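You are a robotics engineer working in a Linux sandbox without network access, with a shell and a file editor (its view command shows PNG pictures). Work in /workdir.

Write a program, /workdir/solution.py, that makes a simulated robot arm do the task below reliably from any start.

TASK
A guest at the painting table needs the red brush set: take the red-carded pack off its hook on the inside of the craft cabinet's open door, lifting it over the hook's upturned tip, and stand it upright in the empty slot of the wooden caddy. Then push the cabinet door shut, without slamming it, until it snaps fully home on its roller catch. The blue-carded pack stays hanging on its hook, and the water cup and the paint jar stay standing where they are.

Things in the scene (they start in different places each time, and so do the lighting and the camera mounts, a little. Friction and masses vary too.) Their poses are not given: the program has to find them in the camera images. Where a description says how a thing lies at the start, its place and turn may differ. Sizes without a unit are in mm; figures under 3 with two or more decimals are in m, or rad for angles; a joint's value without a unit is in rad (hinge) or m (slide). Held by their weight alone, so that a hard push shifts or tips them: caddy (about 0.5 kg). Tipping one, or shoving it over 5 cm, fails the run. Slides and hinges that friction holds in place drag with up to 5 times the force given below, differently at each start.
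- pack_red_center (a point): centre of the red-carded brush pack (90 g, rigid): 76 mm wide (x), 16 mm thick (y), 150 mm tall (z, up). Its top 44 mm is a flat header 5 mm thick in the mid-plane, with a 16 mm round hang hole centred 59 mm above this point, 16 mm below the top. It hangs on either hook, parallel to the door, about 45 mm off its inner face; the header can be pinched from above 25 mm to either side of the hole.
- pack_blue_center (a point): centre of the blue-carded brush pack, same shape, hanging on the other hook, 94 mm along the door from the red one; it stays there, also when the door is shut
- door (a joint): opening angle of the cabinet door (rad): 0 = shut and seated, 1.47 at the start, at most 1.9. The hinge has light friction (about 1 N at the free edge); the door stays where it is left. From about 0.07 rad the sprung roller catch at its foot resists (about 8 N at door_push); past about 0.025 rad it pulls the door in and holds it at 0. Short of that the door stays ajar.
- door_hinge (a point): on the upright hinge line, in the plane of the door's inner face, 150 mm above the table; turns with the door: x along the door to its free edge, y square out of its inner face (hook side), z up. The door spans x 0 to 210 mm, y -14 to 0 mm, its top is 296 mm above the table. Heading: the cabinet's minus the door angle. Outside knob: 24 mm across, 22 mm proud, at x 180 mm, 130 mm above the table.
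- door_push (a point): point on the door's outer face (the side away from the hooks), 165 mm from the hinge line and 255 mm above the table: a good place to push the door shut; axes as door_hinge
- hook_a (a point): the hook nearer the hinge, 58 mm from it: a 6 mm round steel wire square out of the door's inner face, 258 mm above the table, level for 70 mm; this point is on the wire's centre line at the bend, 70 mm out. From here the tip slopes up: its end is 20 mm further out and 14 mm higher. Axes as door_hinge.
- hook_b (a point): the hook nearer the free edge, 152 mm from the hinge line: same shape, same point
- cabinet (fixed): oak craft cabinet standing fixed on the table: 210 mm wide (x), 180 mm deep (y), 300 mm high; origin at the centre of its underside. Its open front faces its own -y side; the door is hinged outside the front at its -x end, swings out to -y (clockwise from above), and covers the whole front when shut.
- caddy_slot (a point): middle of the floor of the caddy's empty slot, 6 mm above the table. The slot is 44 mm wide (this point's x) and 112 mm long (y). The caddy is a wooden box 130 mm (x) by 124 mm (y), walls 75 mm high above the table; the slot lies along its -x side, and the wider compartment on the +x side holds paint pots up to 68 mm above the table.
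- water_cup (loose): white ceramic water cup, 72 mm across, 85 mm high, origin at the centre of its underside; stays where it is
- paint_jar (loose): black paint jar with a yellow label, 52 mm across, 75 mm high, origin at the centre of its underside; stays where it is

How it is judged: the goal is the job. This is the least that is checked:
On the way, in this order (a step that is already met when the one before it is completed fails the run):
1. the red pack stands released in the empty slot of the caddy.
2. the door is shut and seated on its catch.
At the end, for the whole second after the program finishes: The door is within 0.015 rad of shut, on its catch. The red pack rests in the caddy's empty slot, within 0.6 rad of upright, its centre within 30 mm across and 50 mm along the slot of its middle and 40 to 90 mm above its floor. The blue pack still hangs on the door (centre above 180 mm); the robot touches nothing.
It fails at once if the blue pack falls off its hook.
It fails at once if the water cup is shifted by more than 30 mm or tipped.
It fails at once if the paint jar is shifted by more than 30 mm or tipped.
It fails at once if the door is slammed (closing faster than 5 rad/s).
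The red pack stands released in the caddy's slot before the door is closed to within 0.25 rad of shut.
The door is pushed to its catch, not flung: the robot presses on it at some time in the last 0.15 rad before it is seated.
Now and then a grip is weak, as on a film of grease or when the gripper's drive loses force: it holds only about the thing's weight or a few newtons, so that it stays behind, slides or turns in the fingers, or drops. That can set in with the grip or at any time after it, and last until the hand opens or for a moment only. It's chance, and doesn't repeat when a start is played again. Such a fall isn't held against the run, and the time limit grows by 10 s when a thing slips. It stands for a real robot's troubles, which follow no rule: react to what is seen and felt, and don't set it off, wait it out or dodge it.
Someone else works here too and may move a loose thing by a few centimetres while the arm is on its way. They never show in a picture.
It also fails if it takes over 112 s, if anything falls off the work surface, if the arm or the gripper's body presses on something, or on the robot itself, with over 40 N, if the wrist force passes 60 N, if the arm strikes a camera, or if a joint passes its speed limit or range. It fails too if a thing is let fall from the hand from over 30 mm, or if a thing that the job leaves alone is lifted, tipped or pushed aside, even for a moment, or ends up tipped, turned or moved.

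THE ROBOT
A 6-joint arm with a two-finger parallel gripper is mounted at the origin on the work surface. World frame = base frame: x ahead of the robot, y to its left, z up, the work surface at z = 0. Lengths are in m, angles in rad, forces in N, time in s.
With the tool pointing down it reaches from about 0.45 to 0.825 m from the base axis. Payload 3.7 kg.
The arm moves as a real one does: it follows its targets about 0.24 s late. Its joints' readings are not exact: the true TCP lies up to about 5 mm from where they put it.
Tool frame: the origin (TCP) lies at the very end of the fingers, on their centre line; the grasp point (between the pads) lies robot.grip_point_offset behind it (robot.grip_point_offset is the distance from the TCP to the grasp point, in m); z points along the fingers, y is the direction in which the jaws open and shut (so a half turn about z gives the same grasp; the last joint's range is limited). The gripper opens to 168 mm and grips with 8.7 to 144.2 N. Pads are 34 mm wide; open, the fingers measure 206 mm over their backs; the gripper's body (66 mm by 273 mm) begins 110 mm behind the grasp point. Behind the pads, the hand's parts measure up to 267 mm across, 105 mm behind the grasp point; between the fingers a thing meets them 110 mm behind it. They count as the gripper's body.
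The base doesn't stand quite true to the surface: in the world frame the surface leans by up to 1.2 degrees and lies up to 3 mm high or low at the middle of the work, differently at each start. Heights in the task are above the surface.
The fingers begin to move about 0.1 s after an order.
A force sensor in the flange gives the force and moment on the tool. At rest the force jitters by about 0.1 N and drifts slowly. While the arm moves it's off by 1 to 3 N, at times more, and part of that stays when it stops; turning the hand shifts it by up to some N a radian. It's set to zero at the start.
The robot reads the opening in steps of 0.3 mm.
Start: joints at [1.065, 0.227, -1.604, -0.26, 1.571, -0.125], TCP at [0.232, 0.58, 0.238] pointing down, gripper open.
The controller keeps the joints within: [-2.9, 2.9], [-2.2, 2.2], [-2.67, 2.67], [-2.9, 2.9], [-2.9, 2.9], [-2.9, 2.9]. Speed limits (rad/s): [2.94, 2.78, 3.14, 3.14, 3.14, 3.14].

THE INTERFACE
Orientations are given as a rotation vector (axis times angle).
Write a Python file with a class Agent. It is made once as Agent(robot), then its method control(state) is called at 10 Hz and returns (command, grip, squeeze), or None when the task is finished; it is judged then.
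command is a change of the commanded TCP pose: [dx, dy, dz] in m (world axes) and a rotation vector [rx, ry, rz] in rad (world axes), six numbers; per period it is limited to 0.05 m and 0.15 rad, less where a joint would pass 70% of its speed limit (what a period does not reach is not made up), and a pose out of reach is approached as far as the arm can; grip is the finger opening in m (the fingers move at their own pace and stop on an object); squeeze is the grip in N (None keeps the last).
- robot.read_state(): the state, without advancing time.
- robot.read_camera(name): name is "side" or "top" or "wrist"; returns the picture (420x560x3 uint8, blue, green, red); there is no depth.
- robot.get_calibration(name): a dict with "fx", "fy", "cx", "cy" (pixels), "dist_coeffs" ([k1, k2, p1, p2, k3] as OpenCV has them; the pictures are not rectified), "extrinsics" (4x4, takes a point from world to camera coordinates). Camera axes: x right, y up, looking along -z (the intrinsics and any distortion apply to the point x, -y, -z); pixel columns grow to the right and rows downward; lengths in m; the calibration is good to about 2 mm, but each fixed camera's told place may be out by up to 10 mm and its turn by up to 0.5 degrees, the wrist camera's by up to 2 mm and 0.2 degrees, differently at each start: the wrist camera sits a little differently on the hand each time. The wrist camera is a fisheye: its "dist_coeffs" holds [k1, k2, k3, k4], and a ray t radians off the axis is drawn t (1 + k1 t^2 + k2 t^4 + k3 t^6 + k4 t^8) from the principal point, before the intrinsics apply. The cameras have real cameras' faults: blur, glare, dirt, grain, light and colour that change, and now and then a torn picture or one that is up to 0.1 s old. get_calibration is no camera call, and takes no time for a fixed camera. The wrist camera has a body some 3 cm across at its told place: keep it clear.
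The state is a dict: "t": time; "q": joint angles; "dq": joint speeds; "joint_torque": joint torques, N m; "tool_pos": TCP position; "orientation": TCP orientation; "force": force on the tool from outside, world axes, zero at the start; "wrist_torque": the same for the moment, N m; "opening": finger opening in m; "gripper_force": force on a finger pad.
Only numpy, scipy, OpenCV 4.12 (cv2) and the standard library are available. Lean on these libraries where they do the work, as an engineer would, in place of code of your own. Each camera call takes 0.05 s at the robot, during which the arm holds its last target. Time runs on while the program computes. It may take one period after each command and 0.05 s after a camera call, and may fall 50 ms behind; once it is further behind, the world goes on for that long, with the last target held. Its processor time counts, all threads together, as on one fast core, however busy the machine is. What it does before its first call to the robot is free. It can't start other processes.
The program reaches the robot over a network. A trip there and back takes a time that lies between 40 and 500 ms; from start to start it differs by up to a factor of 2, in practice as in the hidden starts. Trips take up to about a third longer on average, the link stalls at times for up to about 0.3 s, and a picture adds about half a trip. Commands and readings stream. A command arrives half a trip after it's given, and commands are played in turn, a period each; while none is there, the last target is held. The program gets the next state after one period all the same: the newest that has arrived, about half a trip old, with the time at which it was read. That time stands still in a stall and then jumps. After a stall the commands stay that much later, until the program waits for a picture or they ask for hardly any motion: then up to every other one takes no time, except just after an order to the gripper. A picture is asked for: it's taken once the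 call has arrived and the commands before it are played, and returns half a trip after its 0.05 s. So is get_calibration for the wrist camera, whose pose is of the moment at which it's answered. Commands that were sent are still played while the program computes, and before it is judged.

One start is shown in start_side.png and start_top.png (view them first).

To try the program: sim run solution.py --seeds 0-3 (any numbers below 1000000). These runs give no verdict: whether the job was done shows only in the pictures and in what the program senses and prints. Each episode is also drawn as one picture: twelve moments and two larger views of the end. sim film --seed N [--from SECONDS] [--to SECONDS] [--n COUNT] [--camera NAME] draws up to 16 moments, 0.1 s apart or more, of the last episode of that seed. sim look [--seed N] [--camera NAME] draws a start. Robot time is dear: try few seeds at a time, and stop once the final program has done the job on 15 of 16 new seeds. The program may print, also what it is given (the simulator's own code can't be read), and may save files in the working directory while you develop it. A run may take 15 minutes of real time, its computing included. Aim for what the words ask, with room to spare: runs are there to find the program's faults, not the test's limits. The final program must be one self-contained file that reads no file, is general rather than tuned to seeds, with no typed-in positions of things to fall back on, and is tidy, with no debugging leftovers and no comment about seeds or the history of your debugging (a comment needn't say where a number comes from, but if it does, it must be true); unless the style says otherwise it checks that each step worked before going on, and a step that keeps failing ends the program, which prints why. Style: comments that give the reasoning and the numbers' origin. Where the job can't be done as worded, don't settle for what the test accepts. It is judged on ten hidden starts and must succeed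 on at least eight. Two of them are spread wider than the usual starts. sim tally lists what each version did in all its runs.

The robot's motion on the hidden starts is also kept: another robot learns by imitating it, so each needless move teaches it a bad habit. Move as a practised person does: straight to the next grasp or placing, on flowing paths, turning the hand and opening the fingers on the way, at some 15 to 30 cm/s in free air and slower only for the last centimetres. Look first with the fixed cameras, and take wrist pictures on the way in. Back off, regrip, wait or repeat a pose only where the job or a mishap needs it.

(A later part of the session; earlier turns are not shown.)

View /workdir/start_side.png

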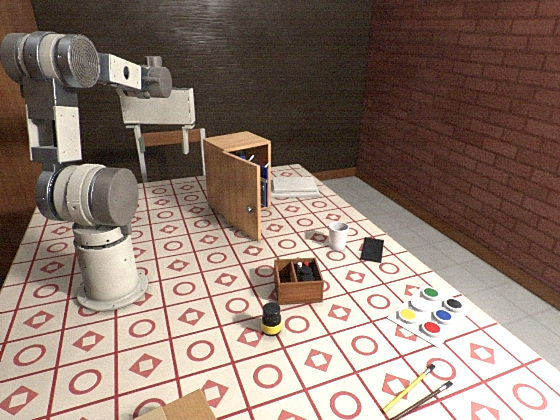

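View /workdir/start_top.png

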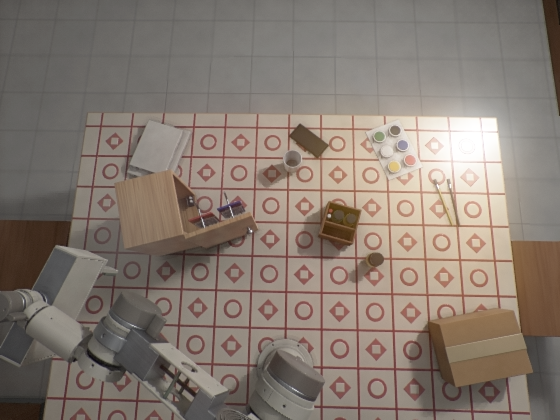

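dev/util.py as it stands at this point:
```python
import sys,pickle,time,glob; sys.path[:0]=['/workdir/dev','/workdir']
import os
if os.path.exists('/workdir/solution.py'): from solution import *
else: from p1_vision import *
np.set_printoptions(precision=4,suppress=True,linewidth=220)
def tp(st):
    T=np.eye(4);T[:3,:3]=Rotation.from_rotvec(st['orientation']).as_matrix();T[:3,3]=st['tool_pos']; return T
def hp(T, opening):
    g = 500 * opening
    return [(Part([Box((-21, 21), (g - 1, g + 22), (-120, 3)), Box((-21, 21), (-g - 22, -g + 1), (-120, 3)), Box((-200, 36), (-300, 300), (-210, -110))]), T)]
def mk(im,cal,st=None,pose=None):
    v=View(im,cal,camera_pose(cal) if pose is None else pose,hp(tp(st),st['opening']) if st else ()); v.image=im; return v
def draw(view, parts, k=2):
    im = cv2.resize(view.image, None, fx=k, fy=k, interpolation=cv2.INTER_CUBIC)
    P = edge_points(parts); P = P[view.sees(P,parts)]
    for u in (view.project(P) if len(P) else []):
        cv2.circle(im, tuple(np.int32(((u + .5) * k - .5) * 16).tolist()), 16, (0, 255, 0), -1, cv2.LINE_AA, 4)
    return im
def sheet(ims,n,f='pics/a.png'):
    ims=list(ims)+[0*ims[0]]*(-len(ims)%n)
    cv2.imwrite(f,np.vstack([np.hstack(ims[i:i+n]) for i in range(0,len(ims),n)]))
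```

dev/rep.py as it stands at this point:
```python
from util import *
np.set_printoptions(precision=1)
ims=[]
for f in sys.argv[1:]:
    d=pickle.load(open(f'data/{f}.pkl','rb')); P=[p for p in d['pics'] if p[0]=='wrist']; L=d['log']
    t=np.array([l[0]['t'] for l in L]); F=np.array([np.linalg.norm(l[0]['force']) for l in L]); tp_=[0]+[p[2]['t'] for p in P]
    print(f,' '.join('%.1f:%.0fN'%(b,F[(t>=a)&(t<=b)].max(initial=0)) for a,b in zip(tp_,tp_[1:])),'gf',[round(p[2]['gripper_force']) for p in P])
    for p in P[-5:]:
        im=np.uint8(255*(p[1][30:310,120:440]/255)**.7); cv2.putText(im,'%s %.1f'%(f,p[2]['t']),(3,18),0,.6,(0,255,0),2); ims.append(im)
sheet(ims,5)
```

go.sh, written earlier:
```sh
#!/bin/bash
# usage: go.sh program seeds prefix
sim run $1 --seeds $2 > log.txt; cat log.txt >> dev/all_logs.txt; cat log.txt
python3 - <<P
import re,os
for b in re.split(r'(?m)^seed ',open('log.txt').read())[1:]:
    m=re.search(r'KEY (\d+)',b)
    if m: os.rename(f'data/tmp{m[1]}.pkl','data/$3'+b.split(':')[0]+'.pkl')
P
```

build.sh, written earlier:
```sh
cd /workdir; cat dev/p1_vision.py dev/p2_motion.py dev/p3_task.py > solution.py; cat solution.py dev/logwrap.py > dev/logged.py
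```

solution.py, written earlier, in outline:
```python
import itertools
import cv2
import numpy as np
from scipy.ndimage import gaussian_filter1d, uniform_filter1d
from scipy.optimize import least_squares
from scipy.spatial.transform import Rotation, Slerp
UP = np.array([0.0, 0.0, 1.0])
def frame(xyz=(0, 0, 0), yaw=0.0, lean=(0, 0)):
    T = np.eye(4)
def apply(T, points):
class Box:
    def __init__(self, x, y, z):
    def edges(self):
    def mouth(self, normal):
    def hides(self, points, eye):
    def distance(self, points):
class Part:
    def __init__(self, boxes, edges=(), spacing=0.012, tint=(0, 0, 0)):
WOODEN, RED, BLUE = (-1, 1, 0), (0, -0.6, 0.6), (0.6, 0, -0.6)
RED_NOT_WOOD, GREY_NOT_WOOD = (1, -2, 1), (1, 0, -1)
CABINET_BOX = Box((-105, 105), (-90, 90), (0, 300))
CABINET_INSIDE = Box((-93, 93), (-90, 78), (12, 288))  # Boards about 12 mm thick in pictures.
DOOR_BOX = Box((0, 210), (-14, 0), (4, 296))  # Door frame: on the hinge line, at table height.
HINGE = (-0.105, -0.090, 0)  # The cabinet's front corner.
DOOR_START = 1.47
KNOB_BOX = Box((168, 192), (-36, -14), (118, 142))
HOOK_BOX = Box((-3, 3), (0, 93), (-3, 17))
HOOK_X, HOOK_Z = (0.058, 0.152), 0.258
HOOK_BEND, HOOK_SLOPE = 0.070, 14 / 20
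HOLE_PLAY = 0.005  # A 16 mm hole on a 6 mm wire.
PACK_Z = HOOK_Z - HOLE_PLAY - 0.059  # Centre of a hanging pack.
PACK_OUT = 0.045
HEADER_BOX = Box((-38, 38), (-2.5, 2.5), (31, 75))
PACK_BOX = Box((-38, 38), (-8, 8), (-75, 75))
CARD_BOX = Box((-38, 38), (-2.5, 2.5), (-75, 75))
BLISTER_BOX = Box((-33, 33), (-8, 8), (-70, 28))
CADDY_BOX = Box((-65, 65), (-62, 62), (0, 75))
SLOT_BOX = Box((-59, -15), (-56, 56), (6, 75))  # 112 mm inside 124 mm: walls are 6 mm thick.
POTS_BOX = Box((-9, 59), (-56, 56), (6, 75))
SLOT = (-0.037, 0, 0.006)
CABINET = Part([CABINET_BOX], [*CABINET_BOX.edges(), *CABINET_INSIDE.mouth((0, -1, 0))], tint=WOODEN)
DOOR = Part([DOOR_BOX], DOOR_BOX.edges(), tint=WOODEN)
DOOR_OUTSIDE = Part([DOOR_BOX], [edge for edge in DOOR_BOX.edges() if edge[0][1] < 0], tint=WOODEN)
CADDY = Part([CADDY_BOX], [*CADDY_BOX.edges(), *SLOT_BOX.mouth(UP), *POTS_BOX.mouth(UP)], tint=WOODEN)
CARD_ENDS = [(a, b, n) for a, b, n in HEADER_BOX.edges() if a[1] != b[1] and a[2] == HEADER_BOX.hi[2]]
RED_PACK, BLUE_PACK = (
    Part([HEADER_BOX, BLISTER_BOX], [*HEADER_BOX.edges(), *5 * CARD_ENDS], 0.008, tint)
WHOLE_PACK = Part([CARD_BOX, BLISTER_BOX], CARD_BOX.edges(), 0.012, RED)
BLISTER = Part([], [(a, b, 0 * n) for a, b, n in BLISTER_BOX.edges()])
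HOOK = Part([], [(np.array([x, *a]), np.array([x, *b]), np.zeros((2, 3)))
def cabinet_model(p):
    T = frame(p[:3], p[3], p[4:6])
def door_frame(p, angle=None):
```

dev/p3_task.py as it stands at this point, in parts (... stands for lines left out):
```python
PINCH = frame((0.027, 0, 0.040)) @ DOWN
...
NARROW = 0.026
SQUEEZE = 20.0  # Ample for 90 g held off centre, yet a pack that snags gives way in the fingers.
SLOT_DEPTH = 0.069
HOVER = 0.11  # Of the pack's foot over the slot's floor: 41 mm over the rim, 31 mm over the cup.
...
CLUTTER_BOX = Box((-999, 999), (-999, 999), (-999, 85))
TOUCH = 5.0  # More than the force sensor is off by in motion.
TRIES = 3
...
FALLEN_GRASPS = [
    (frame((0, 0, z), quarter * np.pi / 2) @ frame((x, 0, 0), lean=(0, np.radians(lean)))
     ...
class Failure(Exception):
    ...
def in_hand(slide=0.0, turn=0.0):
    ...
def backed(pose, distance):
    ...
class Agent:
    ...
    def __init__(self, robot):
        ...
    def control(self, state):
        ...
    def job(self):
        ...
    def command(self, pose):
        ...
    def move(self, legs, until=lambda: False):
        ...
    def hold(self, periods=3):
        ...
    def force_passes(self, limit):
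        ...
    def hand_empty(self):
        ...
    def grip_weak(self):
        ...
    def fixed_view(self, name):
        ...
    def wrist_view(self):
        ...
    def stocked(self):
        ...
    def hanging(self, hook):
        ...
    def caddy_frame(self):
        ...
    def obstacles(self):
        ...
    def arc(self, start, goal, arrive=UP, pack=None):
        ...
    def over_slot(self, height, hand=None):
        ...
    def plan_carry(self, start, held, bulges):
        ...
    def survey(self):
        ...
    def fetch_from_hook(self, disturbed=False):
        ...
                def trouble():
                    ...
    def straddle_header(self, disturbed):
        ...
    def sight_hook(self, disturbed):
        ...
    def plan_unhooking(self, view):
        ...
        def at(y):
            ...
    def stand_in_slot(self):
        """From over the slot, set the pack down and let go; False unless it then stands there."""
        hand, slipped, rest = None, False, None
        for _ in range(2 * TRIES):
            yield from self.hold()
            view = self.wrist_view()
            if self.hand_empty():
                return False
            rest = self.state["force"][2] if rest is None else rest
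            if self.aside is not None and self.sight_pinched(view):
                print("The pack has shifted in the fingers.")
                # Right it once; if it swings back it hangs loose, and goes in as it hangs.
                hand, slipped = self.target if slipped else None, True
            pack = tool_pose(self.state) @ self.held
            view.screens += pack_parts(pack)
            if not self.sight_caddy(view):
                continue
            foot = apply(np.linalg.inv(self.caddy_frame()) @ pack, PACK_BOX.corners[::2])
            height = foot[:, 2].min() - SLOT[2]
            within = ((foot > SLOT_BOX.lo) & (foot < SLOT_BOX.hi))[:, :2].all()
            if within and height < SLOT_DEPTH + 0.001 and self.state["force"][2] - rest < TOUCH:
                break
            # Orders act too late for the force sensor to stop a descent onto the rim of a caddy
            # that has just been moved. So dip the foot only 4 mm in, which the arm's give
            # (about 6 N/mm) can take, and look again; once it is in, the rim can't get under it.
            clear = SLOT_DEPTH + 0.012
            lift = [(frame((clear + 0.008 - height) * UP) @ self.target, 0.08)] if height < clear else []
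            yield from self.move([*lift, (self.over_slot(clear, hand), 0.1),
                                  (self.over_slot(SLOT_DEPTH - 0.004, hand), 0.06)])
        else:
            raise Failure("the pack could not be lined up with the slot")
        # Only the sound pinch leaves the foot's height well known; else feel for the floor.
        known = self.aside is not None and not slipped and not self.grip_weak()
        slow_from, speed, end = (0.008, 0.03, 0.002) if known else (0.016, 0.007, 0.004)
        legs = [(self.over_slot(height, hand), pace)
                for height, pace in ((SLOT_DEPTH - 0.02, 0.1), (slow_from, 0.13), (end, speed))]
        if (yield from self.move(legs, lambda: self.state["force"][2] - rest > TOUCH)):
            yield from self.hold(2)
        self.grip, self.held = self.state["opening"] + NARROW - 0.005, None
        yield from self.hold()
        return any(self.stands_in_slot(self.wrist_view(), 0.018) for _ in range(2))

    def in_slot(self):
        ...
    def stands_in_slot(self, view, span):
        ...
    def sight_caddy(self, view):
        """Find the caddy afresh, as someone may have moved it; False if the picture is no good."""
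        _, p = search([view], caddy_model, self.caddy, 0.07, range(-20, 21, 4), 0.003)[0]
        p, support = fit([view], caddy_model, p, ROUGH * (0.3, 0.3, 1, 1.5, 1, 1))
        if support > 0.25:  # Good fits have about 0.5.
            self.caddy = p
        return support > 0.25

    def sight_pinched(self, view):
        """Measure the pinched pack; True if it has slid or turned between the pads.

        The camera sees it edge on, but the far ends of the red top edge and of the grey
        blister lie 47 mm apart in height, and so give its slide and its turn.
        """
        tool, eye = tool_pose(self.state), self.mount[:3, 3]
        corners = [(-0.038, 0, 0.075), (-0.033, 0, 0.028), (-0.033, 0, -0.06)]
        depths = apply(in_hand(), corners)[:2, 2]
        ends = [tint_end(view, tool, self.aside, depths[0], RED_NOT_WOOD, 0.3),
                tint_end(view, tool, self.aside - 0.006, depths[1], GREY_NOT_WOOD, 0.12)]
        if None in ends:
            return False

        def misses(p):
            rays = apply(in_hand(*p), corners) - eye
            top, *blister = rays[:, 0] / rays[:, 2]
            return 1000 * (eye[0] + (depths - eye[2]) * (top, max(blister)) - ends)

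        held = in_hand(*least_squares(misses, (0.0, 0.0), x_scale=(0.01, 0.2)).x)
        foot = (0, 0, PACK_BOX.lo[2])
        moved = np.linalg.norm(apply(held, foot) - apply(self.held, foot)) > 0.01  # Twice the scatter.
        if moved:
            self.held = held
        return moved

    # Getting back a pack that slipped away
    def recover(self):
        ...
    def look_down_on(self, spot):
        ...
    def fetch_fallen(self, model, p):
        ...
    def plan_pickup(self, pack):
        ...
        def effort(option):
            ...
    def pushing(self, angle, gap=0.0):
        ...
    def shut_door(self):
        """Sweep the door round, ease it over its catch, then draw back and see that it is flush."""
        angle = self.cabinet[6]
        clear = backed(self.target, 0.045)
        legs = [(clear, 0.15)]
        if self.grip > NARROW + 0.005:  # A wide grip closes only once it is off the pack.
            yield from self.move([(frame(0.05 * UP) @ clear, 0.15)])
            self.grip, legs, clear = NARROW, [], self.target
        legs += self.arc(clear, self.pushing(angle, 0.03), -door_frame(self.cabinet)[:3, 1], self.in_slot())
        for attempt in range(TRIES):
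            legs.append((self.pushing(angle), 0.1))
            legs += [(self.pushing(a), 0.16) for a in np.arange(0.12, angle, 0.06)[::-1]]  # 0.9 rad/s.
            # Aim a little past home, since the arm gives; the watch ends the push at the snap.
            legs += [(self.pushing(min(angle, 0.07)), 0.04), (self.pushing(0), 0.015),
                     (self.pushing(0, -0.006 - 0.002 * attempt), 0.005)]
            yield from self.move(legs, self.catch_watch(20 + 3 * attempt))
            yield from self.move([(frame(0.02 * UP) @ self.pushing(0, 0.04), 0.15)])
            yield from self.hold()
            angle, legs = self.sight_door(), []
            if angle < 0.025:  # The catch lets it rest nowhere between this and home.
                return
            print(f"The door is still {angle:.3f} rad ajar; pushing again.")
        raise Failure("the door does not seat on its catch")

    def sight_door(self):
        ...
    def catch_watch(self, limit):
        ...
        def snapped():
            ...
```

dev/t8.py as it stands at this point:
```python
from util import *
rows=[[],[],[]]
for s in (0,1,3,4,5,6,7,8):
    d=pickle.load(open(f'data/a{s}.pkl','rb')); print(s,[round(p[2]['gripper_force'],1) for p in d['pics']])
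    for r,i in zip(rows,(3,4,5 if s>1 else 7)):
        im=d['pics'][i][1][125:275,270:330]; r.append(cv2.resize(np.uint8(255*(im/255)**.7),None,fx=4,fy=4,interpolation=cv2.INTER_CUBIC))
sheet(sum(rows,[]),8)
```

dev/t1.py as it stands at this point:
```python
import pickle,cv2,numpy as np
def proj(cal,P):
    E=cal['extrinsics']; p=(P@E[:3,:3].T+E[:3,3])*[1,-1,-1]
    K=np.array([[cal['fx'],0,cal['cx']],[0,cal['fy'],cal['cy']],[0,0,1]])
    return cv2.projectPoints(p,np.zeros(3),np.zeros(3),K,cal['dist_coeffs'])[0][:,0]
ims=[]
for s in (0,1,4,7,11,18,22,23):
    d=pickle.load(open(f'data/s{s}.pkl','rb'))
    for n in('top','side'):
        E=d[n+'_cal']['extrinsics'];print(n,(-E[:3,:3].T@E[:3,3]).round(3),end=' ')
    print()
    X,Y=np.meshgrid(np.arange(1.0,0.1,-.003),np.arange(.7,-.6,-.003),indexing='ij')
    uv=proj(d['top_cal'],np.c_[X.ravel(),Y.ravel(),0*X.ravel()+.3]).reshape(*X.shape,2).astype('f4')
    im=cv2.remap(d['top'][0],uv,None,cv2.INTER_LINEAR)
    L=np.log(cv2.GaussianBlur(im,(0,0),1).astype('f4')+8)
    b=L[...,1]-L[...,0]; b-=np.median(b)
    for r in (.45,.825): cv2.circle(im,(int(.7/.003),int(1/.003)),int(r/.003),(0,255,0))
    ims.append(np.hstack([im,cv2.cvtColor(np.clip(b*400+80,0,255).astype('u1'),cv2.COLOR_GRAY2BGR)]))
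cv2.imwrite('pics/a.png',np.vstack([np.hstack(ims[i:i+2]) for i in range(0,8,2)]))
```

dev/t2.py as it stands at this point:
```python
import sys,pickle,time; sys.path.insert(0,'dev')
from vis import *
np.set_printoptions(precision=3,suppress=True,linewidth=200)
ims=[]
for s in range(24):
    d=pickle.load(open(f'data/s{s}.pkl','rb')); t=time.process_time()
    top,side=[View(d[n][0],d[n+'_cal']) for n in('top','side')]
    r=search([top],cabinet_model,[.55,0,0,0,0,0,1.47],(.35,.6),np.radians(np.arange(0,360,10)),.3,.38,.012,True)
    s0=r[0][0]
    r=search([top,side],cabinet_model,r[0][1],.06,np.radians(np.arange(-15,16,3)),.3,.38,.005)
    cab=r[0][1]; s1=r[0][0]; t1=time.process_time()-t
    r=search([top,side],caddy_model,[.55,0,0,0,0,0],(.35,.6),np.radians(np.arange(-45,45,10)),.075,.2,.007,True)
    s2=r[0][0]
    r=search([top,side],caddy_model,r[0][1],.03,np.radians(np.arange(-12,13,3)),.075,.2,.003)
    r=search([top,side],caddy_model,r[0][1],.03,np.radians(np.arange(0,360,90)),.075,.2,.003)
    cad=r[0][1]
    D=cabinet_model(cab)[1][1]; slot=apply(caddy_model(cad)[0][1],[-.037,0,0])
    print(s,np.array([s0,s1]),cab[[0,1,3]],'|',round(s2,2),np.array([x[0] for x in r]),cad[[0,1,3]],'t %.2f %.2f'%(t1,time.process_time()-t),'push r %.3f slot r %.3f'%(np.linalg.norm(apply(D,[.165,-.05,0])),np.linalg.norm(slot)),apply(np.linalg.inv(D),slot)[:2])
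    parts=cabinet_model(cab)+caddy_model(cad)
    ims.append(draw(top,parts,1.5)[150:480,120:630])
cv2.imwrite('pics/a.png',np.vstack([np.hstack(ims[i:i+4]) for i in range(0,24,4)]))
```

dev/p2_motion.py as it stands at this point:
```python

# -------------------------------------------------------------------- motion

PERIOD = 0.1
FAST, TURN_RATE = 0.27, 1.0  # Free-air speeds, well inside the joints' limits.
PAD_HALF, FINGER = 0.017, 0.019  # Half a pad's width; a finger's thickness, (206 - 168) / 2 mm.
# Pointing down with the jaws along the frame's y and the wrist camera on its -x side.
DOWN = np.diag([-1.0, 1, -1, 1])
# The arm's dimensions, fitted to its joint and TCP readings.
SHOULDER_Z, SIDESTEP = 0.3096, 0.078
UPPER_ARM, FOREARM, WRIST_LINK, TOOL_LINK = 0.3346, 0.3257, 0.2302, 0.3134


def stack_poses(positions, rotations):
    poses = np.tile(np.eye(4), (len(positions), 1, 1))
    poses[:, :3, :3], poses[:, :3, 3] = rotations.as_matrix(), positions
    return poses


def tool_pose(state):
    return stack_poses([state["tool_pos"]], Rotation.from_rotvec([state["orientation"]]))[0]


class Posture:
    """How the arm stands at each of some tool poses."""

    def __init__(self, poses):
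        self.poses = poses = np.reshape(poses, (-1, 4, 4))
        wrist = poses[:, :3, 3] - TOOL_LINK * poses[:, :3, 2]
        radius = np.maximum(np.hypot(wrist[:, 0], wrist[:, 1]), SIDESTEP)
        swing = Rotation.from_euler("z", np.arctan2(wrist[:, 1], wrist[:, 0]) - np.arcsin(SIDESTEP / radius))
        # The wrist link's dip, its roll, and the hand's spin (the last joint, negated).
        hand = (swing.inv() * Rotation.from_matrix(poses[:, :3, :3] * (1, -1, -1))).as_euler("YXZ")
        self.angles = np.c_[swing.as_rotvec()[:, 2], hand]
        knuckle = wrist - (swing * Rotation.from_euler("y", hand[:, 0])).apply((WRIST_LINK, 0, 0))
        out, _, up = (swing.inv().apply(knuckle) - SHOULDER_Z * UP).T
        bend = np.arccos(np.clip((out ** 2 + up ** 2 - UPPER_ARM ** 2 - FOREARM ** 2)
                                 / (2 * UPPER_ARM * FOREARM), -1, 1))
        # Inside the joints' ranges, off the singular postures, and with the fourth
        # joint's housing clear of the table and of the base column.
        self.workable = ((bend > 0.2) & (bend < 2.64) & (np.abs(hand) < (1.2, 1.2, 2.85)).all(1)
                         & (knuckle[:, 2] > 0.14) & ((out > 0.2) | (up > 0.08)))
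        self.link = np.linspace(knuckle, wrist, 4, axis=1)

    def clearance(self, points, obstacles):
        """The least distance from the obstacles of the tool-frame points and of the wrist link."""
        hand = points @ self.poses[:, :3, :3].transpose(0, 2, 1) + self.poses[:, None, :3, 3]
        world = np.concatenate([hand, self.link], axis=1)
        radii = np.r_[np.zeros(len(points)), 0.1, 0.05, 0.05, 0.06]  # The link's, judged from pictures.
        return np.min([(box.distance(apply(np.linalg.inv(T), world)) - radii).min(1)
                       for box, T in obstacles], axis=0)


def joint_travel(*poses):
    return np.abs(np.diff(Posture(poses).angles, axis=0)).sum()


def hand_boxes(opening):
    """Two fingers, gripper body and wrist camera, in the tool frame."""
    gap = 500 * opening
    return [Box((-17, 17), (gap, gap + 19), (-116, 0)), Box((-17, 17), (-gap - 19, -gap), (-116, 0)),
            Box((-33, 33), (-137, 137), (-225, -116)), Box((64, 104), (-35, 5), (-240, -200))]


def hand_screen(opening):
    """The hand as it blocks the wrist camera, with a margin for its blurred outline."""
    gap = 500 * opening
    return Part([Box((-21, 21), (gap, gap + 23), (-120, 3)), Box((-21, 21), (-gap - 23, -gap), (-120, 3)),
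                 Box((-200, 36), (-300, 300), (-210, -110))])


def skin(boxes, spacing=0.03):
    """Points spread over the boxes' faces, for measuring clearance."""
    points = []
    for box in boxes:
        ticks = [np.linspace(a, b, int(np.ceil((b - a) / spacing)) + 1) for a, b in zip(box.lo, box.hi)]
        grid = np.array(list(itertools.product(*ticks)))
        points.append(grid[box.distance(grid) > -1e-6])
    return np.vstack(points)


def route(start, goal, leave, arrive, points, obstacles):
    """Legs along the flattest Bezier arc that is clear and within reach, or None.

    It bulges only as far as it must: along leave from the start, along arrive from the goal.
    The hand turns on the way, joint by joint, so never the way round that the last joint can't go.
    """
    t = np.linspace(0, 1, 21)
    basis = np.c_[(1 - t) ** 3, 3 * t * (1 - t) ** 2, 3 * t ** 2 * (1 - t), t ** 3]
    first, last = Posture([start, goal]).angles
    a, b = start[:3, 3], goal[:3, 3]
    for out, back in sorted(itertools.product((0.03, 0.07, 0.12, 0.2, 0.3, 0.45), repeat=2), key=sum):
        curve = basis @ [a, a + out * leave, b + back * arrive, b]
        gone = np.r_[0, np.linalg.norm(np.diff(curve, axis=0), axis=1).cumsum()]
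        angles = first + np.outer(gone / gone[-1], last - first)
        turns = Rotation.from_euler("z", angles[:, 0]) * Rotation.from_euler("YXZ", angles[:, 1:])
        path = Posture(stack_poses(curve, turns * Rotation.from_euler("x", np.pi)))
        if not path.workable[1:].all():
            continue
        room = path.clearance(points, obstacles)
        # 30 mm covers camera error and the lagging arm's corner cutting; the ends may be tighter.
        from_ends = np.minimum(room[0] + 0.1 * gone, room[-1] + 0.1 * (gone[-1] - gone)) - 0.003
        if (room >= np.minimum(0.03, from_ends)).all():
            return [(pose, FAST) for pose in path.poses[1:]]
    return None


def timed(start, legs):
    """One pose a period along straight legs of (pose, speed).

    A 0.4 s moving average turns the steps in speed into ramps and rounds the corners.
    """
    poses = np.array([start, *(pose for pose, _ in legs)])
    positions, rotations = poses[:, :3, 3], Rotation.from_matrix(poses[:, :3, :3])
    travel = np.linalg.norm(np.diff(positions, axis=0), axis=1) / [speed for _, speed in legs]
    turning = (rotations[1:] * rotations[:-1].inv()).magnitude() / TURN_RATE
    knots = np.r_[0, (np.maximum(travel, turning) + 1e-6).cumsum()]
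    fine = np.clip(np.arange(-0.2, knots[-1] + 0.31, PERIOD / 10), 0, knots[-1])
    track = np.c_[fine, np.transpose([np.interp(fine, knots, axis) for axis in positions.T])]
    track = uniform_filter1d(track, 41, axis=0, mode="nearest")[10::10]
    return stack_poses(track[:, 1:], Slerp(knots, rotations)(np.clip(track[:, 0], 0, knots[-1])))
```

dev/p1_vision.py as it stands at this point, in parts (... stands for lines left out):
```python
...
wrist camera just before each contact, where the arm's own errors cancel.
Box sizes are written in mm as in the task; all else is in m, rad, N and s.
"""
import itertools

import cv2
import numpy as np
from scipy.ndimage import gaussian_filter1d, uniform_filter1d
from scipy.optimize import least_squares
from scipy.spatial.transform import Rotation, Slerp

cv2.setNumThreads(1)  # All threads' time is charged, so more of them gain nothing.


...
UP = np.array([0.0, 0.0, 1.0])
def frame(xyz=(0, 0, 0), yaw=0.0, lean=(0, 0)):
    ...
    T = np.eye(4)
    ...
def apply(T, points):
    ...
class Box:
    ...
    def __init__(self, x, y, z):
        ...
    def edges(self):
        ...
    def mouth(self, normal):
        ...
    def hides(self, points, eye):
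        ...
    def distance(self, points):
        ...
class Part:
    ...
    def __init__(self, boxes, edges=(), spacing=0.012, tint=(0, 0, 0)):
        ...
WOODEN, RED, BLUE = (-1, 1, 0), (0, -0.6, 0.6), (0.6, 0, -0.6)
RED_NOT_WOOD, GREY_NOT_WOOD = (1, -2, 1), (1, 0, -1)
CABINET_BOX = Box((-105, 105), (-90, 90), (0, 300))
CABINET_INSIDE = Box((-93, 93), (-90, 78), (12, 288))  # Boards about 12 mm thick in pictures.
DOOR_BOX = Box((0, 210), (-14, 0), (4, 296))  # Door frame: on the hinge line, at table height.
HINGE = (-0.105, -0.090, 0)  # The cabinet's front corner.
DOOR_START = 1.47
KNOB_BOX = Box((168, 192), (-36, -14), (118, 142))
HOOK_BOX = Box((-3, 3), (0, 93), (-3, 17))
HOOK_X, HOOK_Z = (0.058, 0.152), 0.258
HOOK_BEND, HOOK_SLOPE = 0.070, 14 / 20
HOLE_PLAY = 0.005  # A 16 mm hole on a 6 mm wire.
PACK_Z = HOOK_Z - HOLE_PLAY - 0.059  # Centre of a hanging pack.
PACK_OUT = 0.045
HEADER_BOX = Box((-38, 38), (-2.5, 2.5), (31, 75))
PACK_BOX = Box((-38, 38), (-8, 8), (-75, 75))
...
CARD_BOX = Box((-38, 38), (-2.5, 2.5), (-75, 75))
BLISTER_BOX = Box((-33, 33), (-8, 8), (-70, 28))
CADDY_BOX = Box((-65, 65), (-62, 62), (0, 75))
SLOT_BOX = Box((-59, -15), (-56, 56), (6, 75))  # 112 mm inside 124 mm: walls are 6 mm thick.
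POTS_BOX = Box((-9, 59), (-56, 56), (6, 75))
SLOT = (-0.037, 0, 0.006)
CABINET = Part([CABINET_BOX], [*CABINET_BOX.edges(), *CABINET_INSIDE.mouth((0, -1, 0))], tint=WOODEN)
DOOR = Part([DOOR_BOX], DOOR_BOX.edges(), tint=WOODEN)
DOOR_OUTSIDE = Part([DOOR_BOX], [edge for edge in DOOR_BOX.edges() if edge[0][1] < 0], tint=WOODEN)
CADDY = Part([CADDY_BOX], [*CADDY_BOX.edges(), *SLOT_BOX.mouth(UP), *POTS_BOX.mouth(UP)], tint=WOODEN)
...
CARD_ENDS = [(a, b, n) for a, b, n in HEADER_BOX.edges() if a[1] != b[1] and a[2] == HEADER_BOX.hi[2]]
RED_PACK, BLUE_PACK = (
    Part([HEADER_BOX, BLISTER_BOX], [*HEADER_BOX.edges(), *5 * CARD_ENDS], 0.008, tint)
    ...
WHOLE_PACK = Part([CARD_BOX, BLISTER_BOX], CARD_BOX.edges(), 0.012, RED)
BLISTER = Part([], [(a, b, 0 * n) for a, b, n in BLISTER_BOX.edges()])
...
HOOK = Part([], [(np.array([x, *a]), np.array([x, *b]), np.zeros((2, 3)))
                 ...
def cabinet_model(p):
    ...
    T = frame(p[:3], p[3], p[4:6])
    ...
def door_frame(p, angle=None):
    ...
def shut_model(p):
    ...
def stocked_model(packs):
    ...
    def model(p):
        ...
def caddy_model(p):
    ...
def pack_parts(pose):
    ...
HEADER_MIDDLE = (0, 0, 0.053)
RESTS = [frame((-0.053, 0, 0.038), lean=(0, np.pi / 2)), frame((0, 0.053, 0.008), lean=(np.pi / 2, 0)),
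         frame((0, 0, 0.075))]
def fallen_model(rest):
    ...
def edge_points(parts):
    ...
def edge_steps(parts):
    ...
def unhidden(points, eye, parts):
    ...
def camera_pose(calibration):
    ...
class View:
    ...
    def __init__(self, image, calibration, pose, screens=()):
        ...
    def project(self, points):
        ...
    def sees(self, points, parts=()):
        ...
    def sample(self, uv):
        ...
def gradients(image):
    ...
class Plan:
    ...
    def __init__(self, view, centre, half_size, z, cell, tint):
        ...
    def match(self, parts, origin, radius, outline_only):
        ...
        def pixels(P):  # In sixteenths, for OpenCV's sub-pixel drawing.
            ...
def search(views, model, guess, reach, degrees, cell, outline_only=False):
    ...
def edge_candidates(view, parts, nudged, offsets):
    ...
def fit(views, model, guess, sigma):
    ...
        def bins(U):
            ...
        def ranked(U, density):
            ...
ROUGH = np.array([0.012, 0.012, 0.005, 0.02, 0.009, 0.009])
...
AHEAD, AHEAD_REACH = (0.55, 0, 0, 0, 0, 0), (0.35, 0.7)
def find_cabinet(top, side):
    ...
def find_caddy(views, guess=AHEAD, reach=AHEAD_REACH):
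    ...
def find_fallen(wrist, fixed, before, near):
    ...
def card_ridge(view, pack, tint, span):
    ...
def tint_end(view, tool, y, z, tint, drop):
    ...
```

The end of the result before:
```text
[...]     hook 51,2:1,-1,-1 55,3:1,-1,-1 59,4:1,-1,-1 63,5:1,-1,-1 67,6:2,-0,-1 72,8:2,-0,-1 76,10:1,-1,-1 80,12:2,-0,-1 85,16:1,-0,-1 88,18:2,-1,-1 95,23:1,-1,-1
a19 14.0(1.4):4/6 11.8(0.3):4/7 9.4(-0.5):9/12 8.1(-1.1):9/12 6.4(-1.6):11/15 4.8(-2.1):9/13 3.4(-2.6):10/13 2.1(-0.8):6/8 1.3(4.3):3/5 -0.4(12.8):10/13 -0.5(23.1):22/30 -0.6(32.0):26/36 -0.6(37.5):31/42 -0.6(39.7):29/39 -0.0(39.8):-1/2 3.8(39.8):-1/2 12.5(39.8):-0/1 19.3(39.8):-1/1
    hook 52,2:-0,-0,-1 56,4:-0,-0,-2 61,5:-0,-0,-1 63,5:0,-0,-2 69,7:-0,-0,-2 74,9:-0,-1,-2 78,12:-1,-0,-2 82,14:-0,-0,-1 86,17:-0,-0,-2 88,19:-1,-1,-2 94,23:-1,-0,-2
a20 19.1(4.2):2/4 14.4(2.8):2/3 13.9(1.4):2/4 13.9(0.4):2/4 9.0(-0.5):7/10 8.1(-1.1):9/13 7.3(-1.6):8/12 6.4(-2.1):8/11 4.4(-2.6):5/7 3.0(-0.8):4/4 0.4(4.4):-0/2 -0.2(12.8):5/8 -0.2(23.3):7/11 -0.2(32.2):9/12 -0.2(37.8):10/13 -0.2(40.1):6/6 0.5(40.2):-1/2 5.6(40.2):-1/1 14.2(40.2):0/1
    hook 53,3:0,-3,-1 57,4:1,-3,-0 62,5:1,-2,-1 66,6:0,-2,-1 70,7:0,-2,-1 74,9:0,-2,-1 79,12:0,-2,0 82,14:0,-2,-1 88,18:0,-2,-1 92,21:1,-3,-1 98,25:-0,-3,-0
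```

```bash
cd /workdir; python3 - <<'E'
s=open('dev/p3_task.py').read()
s=s.replace('''            # Aim a little past home, since the arm gives; the watch ends the push at the snap.
            legs += [(self.pushing(min(angle, 0.07)), 0.04), (self.pushing(0), 0.015),
                     (self.pushing(0, -0.006 - 0.002 * attempt), 0.005)]''','''            # Aim past home, since the arm gives, but at a creep: the snap that ends the push is
            # known only some 0.6 s later, and every extra millimetre costs up to 15 N.
            legs += [(self.pushing(min(angle, 0.07)), 0.04), (self.pushing(0, 0.001), 0.015),
                     (self.pushing(0, -0.006 - 0.002 * attempt), 0.002)]''')
s=s.replace('''        held = in_hand(*least_squares(misses, (0.0, 0.0), x_scale=(0.01, 0.2)).x)
        foot = (0, 0, PACK_BOX.lo[2])
''','''        slide, turn = least_squares(misses, (0.0, 0.0), x_scale=(0.01, 0.2)).x
        # Its weight can only swing the foot in under the fingers, which shortens the blister.
        # An end that seems to have grown is a like-coloured background.
        if ends[1] > 0.068 or (turn < -0.05 and ends[1] > 0.062):
            return False
        held, foot = in_hand(slide, turn), (0, 0, PACK_BOX.lo[2])
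''')
open('dev/p3_task.py','w').write(s)
E
sh dev/build.sh; cat > dev/t15.py <<'E'
from util import *
import solution as S
np.set_printoptions(precision=3)
te=S.tint_end; E=[]
def spy(*a): r=te(*a); E.append(None if r is None else round(float(r)*1e3,1)); return r
S.tint_end=spy
for s in [2,3,4,5,6,7,8,9,*range(13,21)]:
    d=pickle.load(open(f'data/a{s}.pkl','rb')); P=[p for p in d['pics'] if p[0]=='wrist' and p[2]['gripper_force']>1 and p[2]['tool_pos'][1]<-.1]; print(s,end=' ')
    for n,im,st in P[:2]:
        v=mk(im,d['cal']['wrist'],st,tp(st)@d['mount'])
        A=Agent.__new__(Agent); A.state=st; A.mount=d['mount']; A.aside=[f[2][0][1] for f in d['fits'] if f[0]=='<lambda>'][0]; A.held=in_hand(); A.caddy=d['caddy']
        m=A.sight_pinched(v); v.screens+=pack_parts(tp(st)@A.held); A.sight_caddy(v)
        q=[search([v],caddy_model,A.caddy,.012,[a],.002)[0][0] for a in (0,90,180,270)]
        print(E[-2:],m,round(A.held[0,2],2),'q %.3f |'%(q[0]-max(q[1:])),end=' ')
    print()
# layouts
rng=np.random.default_rng(0); H=[];C=[]
for s in range(24):
    d=pickle.load(open(f'data/s{s}.pkl','rb')); top,side=[mk(d[n][0],d[n+'_cal']) for n in('top','side')]
    cab=find_cabinet(top,side)[1]; top.screens=side.screens=cabinet_model(cab); C.append(find_caddy([top,side])[1][[0,1,3]]); H.append([*apply(door_frame(cab),(.105,.045,0))[:2],cab[3]])
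pickle.dump((np.array(H),np.array(C),d['state']),open('data/lay.pkl','wb')); print(np.min(H,0),np.max(H,0),np.min(C,0),np.max(C,0))
E
cat > dev/t16.py <<'E'
from util import *
np.set_printoptions(precision=2)
H,C,st=pickle.load(open('data/lay.pkl','rb')); rng=np.random.default_rng(0); n=0; stats=[]
def U(X): return (X.min(0)+X.max(0))/2+np.ptp(X,axis=0)/2*1.35*rng.uniform(-1,1,3)
ln=lambda a,legs:np.linalg.norm(np.diff([a[:3,3]]+[l[0][:3,3] for l in legs],axis=0),axis=1).sum()/np.linalg.norm(a[:3,3]-legs[-1][0][:3,3])
while n<300:
    h,c=U(H),U(C); cab=np.array([0,0,0,h[2],0,0,1.47,.045,.045]); cab[:2]=h[:2]-apply(door_frame(cab),(.105,.045,0))[:2]
    A=Agent.__new__(Agent); A.cabinet=cab; A.caddy=np.array([*c[:2],0,c[2],0,0]); A.red=rng.integers(2); A.state=dict(st); A.grip=NARROW; D=door_frame(cab)
    if np.linalg.norm(D[:2,3]-c[:2])<.31 or Posture(tp(st)).clearance(skin(hand_boxes(.168)),A.obstacles())<.01: continue
    n+=1; stage='start'
    try:
        l1=A.arc(tp(st),D@frame((min(HOOK_X[A.red],.135),PACK_OUT,PACK_Z+.092))@PINCH); A.state['opening']=NARROW; ax=D[:3,:3]; stage='carry'
        s2=D@frame((HOOK_X[A.red],.12,PACK_Z+.04))@PINCH; A.held=in_hand()
        pl=A.plan_carry(s2,A.held,[(ax@(0.7,0.7,0.1),ax@(-0.3,0.7,0.6)),(ax[:,0],ax[:,1]),(UP,UP)])
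        if not pl: raise Failure()
        A.facing=pl[0]; stage='door'; s3=backed(A.over_slot(0),.045)
        l3=A.arc(s3,A.pushing(1.47,.03),-ax[:,1],A.in_slot()); stage='push'
        if not Posture([A.pushing(a) for a in np.linspace(0,1.47,9)]+[s2]).workable.all(): raise Failure()
        stats.append([ln(tp(st),l1),max(l[0][2,3] for l in l1),ln(s2,pl[1]),ln(s3,l3),max(l[0][2,3] for l in l3),pl[0]])
    except Failure: print(stage,h,c,'slot r %.3f'%np.linalg.norm(A.in_slot()[:2,3]),'push r %.3f %.3f'%tuple(np.linalg.norm(A.pushing(a,.03)[:2,3]) for a in (1.47,0)))
print(np.percentile(stats,[5,50,95,100],axis=0))
E
export OPENBLAS_NUM_THREADS=1; python3 dev/t15.py; python3 dev/t16.py
```

```text
2 [68.0, 56.5] True 0.14 q 0.050 | [68.0, None] False 0.0 q 0.068 | 
3 [65.5, 64.0] False 0.0 q 0.037 | [65.0, 64.5] False 0.0 q 0.051 | 
4 [65.0, 64.0] False 0.0 q 0.083 | [65.0, 63.5] False 0.0 q 0.045 | 
5 [64.5, 65.0] False 0.0 q 0.073 | [64.5, 64.5] False 0.0 q 0.053 | 
6 [69.5, 56.0] True 0.19 q 0.070 | [74.5, 55.5] True 0.33 q 0.044 | 
7 [65.0, 65.0] False 0.0 q 0.061 | [65.0, 66.5] False 0.0 q 0.051 | 
8 [65.5, 63.5] False 0.0 q 0.063 | [65.5, 65.0] False 0.0 q 0.074 | 
9 [64.5, 62.5] False 0.0 q 0.041 | [None, 62.5] False 0.0 q 0.004 | 
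13 [64.0, None] False 0.0 q 0.051 | [65.0, 63.0] False 0.0 q 0.076 | 
14 [64.5, 64.5] False 0.0 q 0.058 | [65.0, 64.5] False 0.0 q 0.064 | 
15 [None, 66.5] False 0.0 q 0.059 | [None, 67.0] False 0.0 q 0.065 | 
16 [69.5, 55.5] True 0.2 q 0.075 | [81.5, None] False 0.0 q 0.055 | 
17 [65.0, 65.5] False 0.0 q 0.067 | [65.0, 65.5] False 0.0 q 0.069 | 
18 [65.0, 64.5] False 0.0 q 0.052 | [65.5, 67.0] False 0.0 q 0.071 | 
19 [64.5, None] False 0.0 q 0.033 | [64.5, None] False 0.0 q 0.073 | 
20 [65.5, 89.5] False 0.0 q 0.043 | [65.0, 64.0] False 0.0 q 0.081 | 
[ 0.461 -0.014 -0.509] [0.632 0.254 0.569] [ 0.379 -0.353 -0.349] [ 0.651 -0.139  0.349]
carry [0.6  0.2  0.66] [ 0.37 -0.18  0.4 ] slot r 0.391 push r 0.571 0.704
carry [ 0.65 -0.02  0.56] [ 0.35 -0.28 -0.07] slot r 0.421 push r 0.623 0.705
carry [ 0.64 -0.04  0.52] [ 0.47 -0.3   0.47] slot r 0.539 push r 0.616 0.699
carry [0.66 0.26 0.7 ] [ 0.55 -0.24  0.31] slot r 0.576 push r 0.640 0.780
carry [ 0.55 -0.    0.48] [ 0.34 -0.28 -0.03] slot r 0.413 push r 0.515 0.618
carry [0.65 0.1  0.68] [ 0.34 -0.37 -0.45] slot r 0.471 push r 0.626 0.721
carry [ 0.64 -0.06  0.73] [ 0.39 -0.32  0.22] slot r 0.482 push r 0.652 0.680
start [0.45 0.29 0.14] [ 0.45 -0.15 -0.01] slot r 0.443 push r 0.392 0.630
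carry [ 0.49 -0.03  0.63] [ 0.33 -0.29 -0.32] slot r 0.408 push r 0.486 0.541
door [ 0.44 -0.05  0.72] [ 0.53 -0.38  0.15] slot r 0.625 push r 0.457 0.476
carry [0.59 0.03 0.07] [ 0.34 -0.15 -0.26] slot r 0.330 push r 0.492 0.683
[[ 1.02  0.34  1.01  1.01  0.25 -1.57]
 [ 1.04  0.35  1.04  1.03  0.25 -1.57]
 [ 1.11  0.37  1.37  1.29  0.25  1.57]
 [ 1.53  0.47  1.73  1.98  0.39  1.57]]
```

```bash
cd /workdir; python3 - <<'E'
s=open('dev/p2_motion.py').read()
a=s.index('    t = np.linspace(0, 1, 21)'); b=s.index('        gone = np.r_')
s=s[:a]+'''    first, last = Posture([start, goal]).angles
    a, b = start[:3, 3], goal[:3, 3]
    bulges = sorted(itertools.product((0.03, 0.07, 0.12, 0.2, 0.3), repeat=2), key=sum)
    # Repeating the inner control points squares the arc off, for tight layouts.
    for repeat, (out, back) in itertools.product((1, 3), bulges):
        controls = np.array([a, *[a + out * leave] * repeat, *[b + back * arrive] * repeat, b])
        curve = BPoly(controls[:, None], (0, 1))(np.linspace(0, 1, 16 + 5 * repeat))
'''+s[b:]
open('dev/p2_motion.py','w').write(s)
s=open('dev/p1_vision.py').read()
s=s.replace("from scipy.ndimage","from scipy.interpolate import BPoly\nfrom scipy.ndimage")
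open('dev/p1_vision.py','w').write(s)
s=open('dev/p3_task.py').read()
a=s.index('        ends = [tint_end'); b=s.index('        moved = np.linalg')
s=s[:a]+'''        top = tint_end(view, tool, self.aside, depths[0], RED_NOT_WOOD, 0.3)
        blister = tint_end(view, tool, self.aside - 0.006, depths[1], GREY_NOT_WOOD, 0.12)
        # Unmoved, both end at 65 mm. The pack's weight can only swing its foot in under the fingers,
        # which shortens the blister; an end much further out is a like-coloured background.
        if blister is None or blister > 0.068:
            return False
        weights = 1000 * np.array([top is not None and top < 0.076, 1])

        def misses(p):
            rays = apply(in_hand(*p), corners) - eye
            slopes = rays[:, 0] / rays[:, 2]
            ends = eye[0] + (depths - eye[2]) * (slopes[0], slopes[1:].max())
            return [*weights * (ends - (top or 0, blister)), p[0] / 0.003]  # It seldom slides far.

        held = in_hand(*least_squares(misses, (0.0, 0.0), x_scale=(0.01, 0.2)).x)
        foot = (0, 0, PACK_BOX.lo[2])
'''+s[b:]
s=s.replace('''        p, support = fit([view], caddy_model, p, ROUGH * (0.3, 0.3, 1, 1.5, 1, 1))
''','''        sigma = ROUGH * (0.3, 0.3, 1, 1.5, 1, 1)
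        p, support = fit([view], caddy_model, p, sigma)
        # Glare can hide the divider from the fixed cameras: check the quarter turn from here.
        same, other = (search([view], caddy_model, p, 0.012, turns, 0.002)[0] for turns in ([0], [90, 180, -90]))
        if other[0] > same[0] + 0.025:  # The right one leads by about 0.05.
            p, support = fit([view], caddy_model, other[1], sigma)
''')
s=s.replace('''            foot = apply(np.linalg.inv(self.caddy_frame()) @ pack''','''            if joint_travel(self.target, self.over_slot(HOVER)) > 1.3:  # The slot is on another side.
                plan = self.plan_carry(self.target, self.held, [(UP, UP)])
                if not plan:
                    raise Failure("the hand can't reach the slot as the caddy now stands")
                self.facing, legs = plan
                yield from self.move(legs)
                continue
            foot = apply(np.linalg.inv(self.caddy_frame()) @ pack''')
open('dev/p3_task.py','w').write(s)
E
sh dev/build.sh; sed -i '/^# layouts/,$d' dev/t15.py; export OPENBLAS_NUM_THREADS=1; python3 dev/t15.py | grep True; python3 dev/t16.py
cat > dev/flat.py <<'E'

_L=Agent
class Agent(_L):
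    """Test only: fakes a weak grip on the hook, lays the pack flat, and ends the first door push early."""
    _laid=_weak=_short=False
    def grip_weak(s):
        if s.held is not None and not s._weak:
            if not hasattr(s,'_p0'): s._p0=s.target[:3,3].copy()
            if np.linalg.norm(s.target[:3,3]-s._p0)>.028: s._weak=True; return True
        return super().grip_weak()
    def stand_in_slot(s):
        if s._laid: return (yield from super().stand_in_slot())
        s._laid=True
        T=s.target.copy(); T[:3,3]=(*SPOT,.24); T2=T@frame(lean=(ROLL,0)); T2[2,3]=.135
        yield from s.move([(T,.2),(T2,.1)]); yield from s.hold(4); s.grip=.1; yield from s.hold(12)
        return False
    def catch_watch(s,limit):
        if s._short: return super().catch_watch(limit)
        s._short=True; h=s.pushing(0)[:3,3]
        return lambda: np.linalg.norm(s.target[:3,3]-h)<.008
E
(cat dev/logged.py dev/flat.py; echo "SPOT=(.6,-.13);ROLL=.4") > dev/dropped.py; dev/go.sh dev/dropped.py 10-11 e; python3 dev/rep.py e10 e11
```

View /workdir/pics/a.png

```text
2 [68.0, 56.5] True 0.14 q 0.050 | [68.0, None] False 0.0 q 0.068 | 
6 [69.5, 56.0] True 0.19 q 0.070 | [74.5, 55.5] True 0.31 q 0.044 | 
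16 [69.5, 55.5] True 0.2 q 0.075 | [81.5, None] False 0.0 q 0.055 | 
carry [0.6  0.2  0.66] [ 0.37 -0.18  0.4 ] slot r 0.391 push r 0.571 0.704
carry [ 0.65 -0.02  0.56] [ 0.35 -0.28 -0.07] slot r 0.421 push r 0.623 0.705
carry [0.55 0.06 0.75] [ 0.45 -0.34  0.36] slot r 0.542 push r 0.536 0.605
carry [ 0.64 -0.04  0.52] [ 0.47 -0.3   0.47] slot r 0.539 push r 0.616 0.699
carry [0.66 0.26 0.7 ] [ 0.55 -0.24  0.31] slot r 0.576 push r 0.640 0.780
carry [ 0.55 -0.    0.48] [ 0.34 -0.28 -0.03] slot r 0.413 push r 0.515 0.618
carry [0.65 0.1  0.68] [ 0.34 -0.37 -0.45] slot r 0.471 push r 0.626 0.721
carry [ 0.64 -0.06  0.73] [ 0.39 -0.32  0.22] slot r 0.482 push r 0.652 0.680
start [0.45 0.29 0.14] [ 0.45 -0.15 -0.01] slot r 0.443 push r 0.392 0.630
carry [ 0.49 -0.03  0.63] [ 0.33 -0.29 -0.32] slot r 0.408 push r 0.486 0.541
door [ 0.44 -0.05  0.72] [ 0.53 -0.38  0.15] slot r 0.625 push r 0.457 0.476
carry [0.59 0.03 0.07] [ 0.34 -0.15 -0.26] slot r 0.330 push r 0.492 0.683
[[ 1.02  0.34  1.01  1.01  0.25 -1.57]
 [ 1.04  0.35  1.04  1.03  0.25 -1.57]
 [ 1.11  0.37  1.33  1.33  0.25  1.57]
 [ 1.54  0.47  1.95  2.44  0.41  1.57]]
seed 10: ran (29.49 s, 4.4 s of it while the program computed)
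  peaks (forces smoothed over 0.04 s; joint_speed as a share of its limit): {'wrist_N': 7.09, 'joint_speed': 0.27}
  printed:
       fit 1 cabinet_model [ 0.5143  0.3652  0.0012  0.1616 -0.0003  0.002   1.4694] 0.47
    KEY 1453084992
       fit 2 model [0.5149 0.3652 0.0063 0.1585 0.0052 0.0104 1.4669 0.048  0.0464] 0.45
       fit 3 <lambda> [ 0.0006 -0.0018] 0.33
       fit 3 model [0.5154 0.3657 0.0066 0.1598 0.0052 0.0091 1.4684 0.0462 0.0464] 0.47
    The pinch is not sound; taking it again.
       fit 4 <lambda> [ 0.0007 -0.0022] 0.29
       fit 4 model [0.5155 0.3656 0.0068 0.1591 0.005  0.0092 1.4686 0.0461 0.0464] 0.44
    The red pack is not in the hand; looking for it.
    Stopped: the red pack has fallen where the hand can't get at it
seed 11: ran (69.59 s, 8.62 s of it while the program computed)
  peaks (forces smoothed over 0.04 s; joint_speed as a share of its limit): {'wrist_N': 12.68, 'joint_speed': 0.33}
  printed:
       fit 1 cabinet_model [ 0.5061  0.3996 -0.0018  0.1853  0.0007  0.0002  1.4822] 0.43
    KEY 3001940091
       fit 2 model [ 0.5261  0.4005 -0.0021  0.1676 -0.0014 -0.0165  1.4691  0.0465  0.0447] 0.42
       fit 3 <lambda> [0.0004 0.0002] 0.32
       fit 3 model [ 0.5263  0.4009 -0.0016  0.1652 -0.002  -0.017   1.4711  0.0475  0.0447] 0.42
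    The pinch is not sound; taking it again.
       fit 4 <lambda> [0.0003 0.0005] 0.3
       fit 4 model [ 0.5263  0.4009 -0.0017  0.166  -0.002  -0.0172  1.471   0.0475  0.0447] 0.42
    The red pack is not in the hand; looking for it.
       fit 8 <lambda> [ 0.6529 -0.0814 -0.0013  1.9072] 0.53
       fit 9 caddy_model [ 0.5021 -0.322   0.0026  0.3374  0.0007 -0.0105] 0.51
       fit 10 caddy_model [ 0.5022 -0.3224  0.0022  0.3348  0.0003 -0.0093] 0.53
    The red pack is not in the hand; looking for it.
       fit 13 caddy_model [ 0.5039 -0.3248  0.0013  0.3324  0.0009 -0.015 ] 0.5
       fit 16 shut_model [ 0.5263  0.4023 -0.003   0.1567 -0.0018 -0.0169  0.0717] 0.44
    The door is still 0.072 rad ajar; pushing again.
       fit 17 shut_model [ 0.5255  0.4034 -0.0032  0.1676 -0.002  -0.0167  0.0094] 0.46
    Done: the red pack stands in the caddy and the door is shut.
seed 10 drawn, picture: /workdir/pics/film_56_10.png
seed 11 drawn, picture: /workdir/pics/film_56_11.png
2 run
e10 5.2:4N 7.7:2N 11.8:9N 23.3:8N gf [0, 20, 20, 0]
e11 4.8:3N 7.2:2N 11.1:4N 22.5:5N 32.9:5N 40.2:8N 42.1:3N 45.8:3N 46.2:0N 52.8:4N 64.4:7N 68.2:13N gf [0, 20, 20, 0, 0, 20, 20, 0, 0, 0, 0, 0]
```

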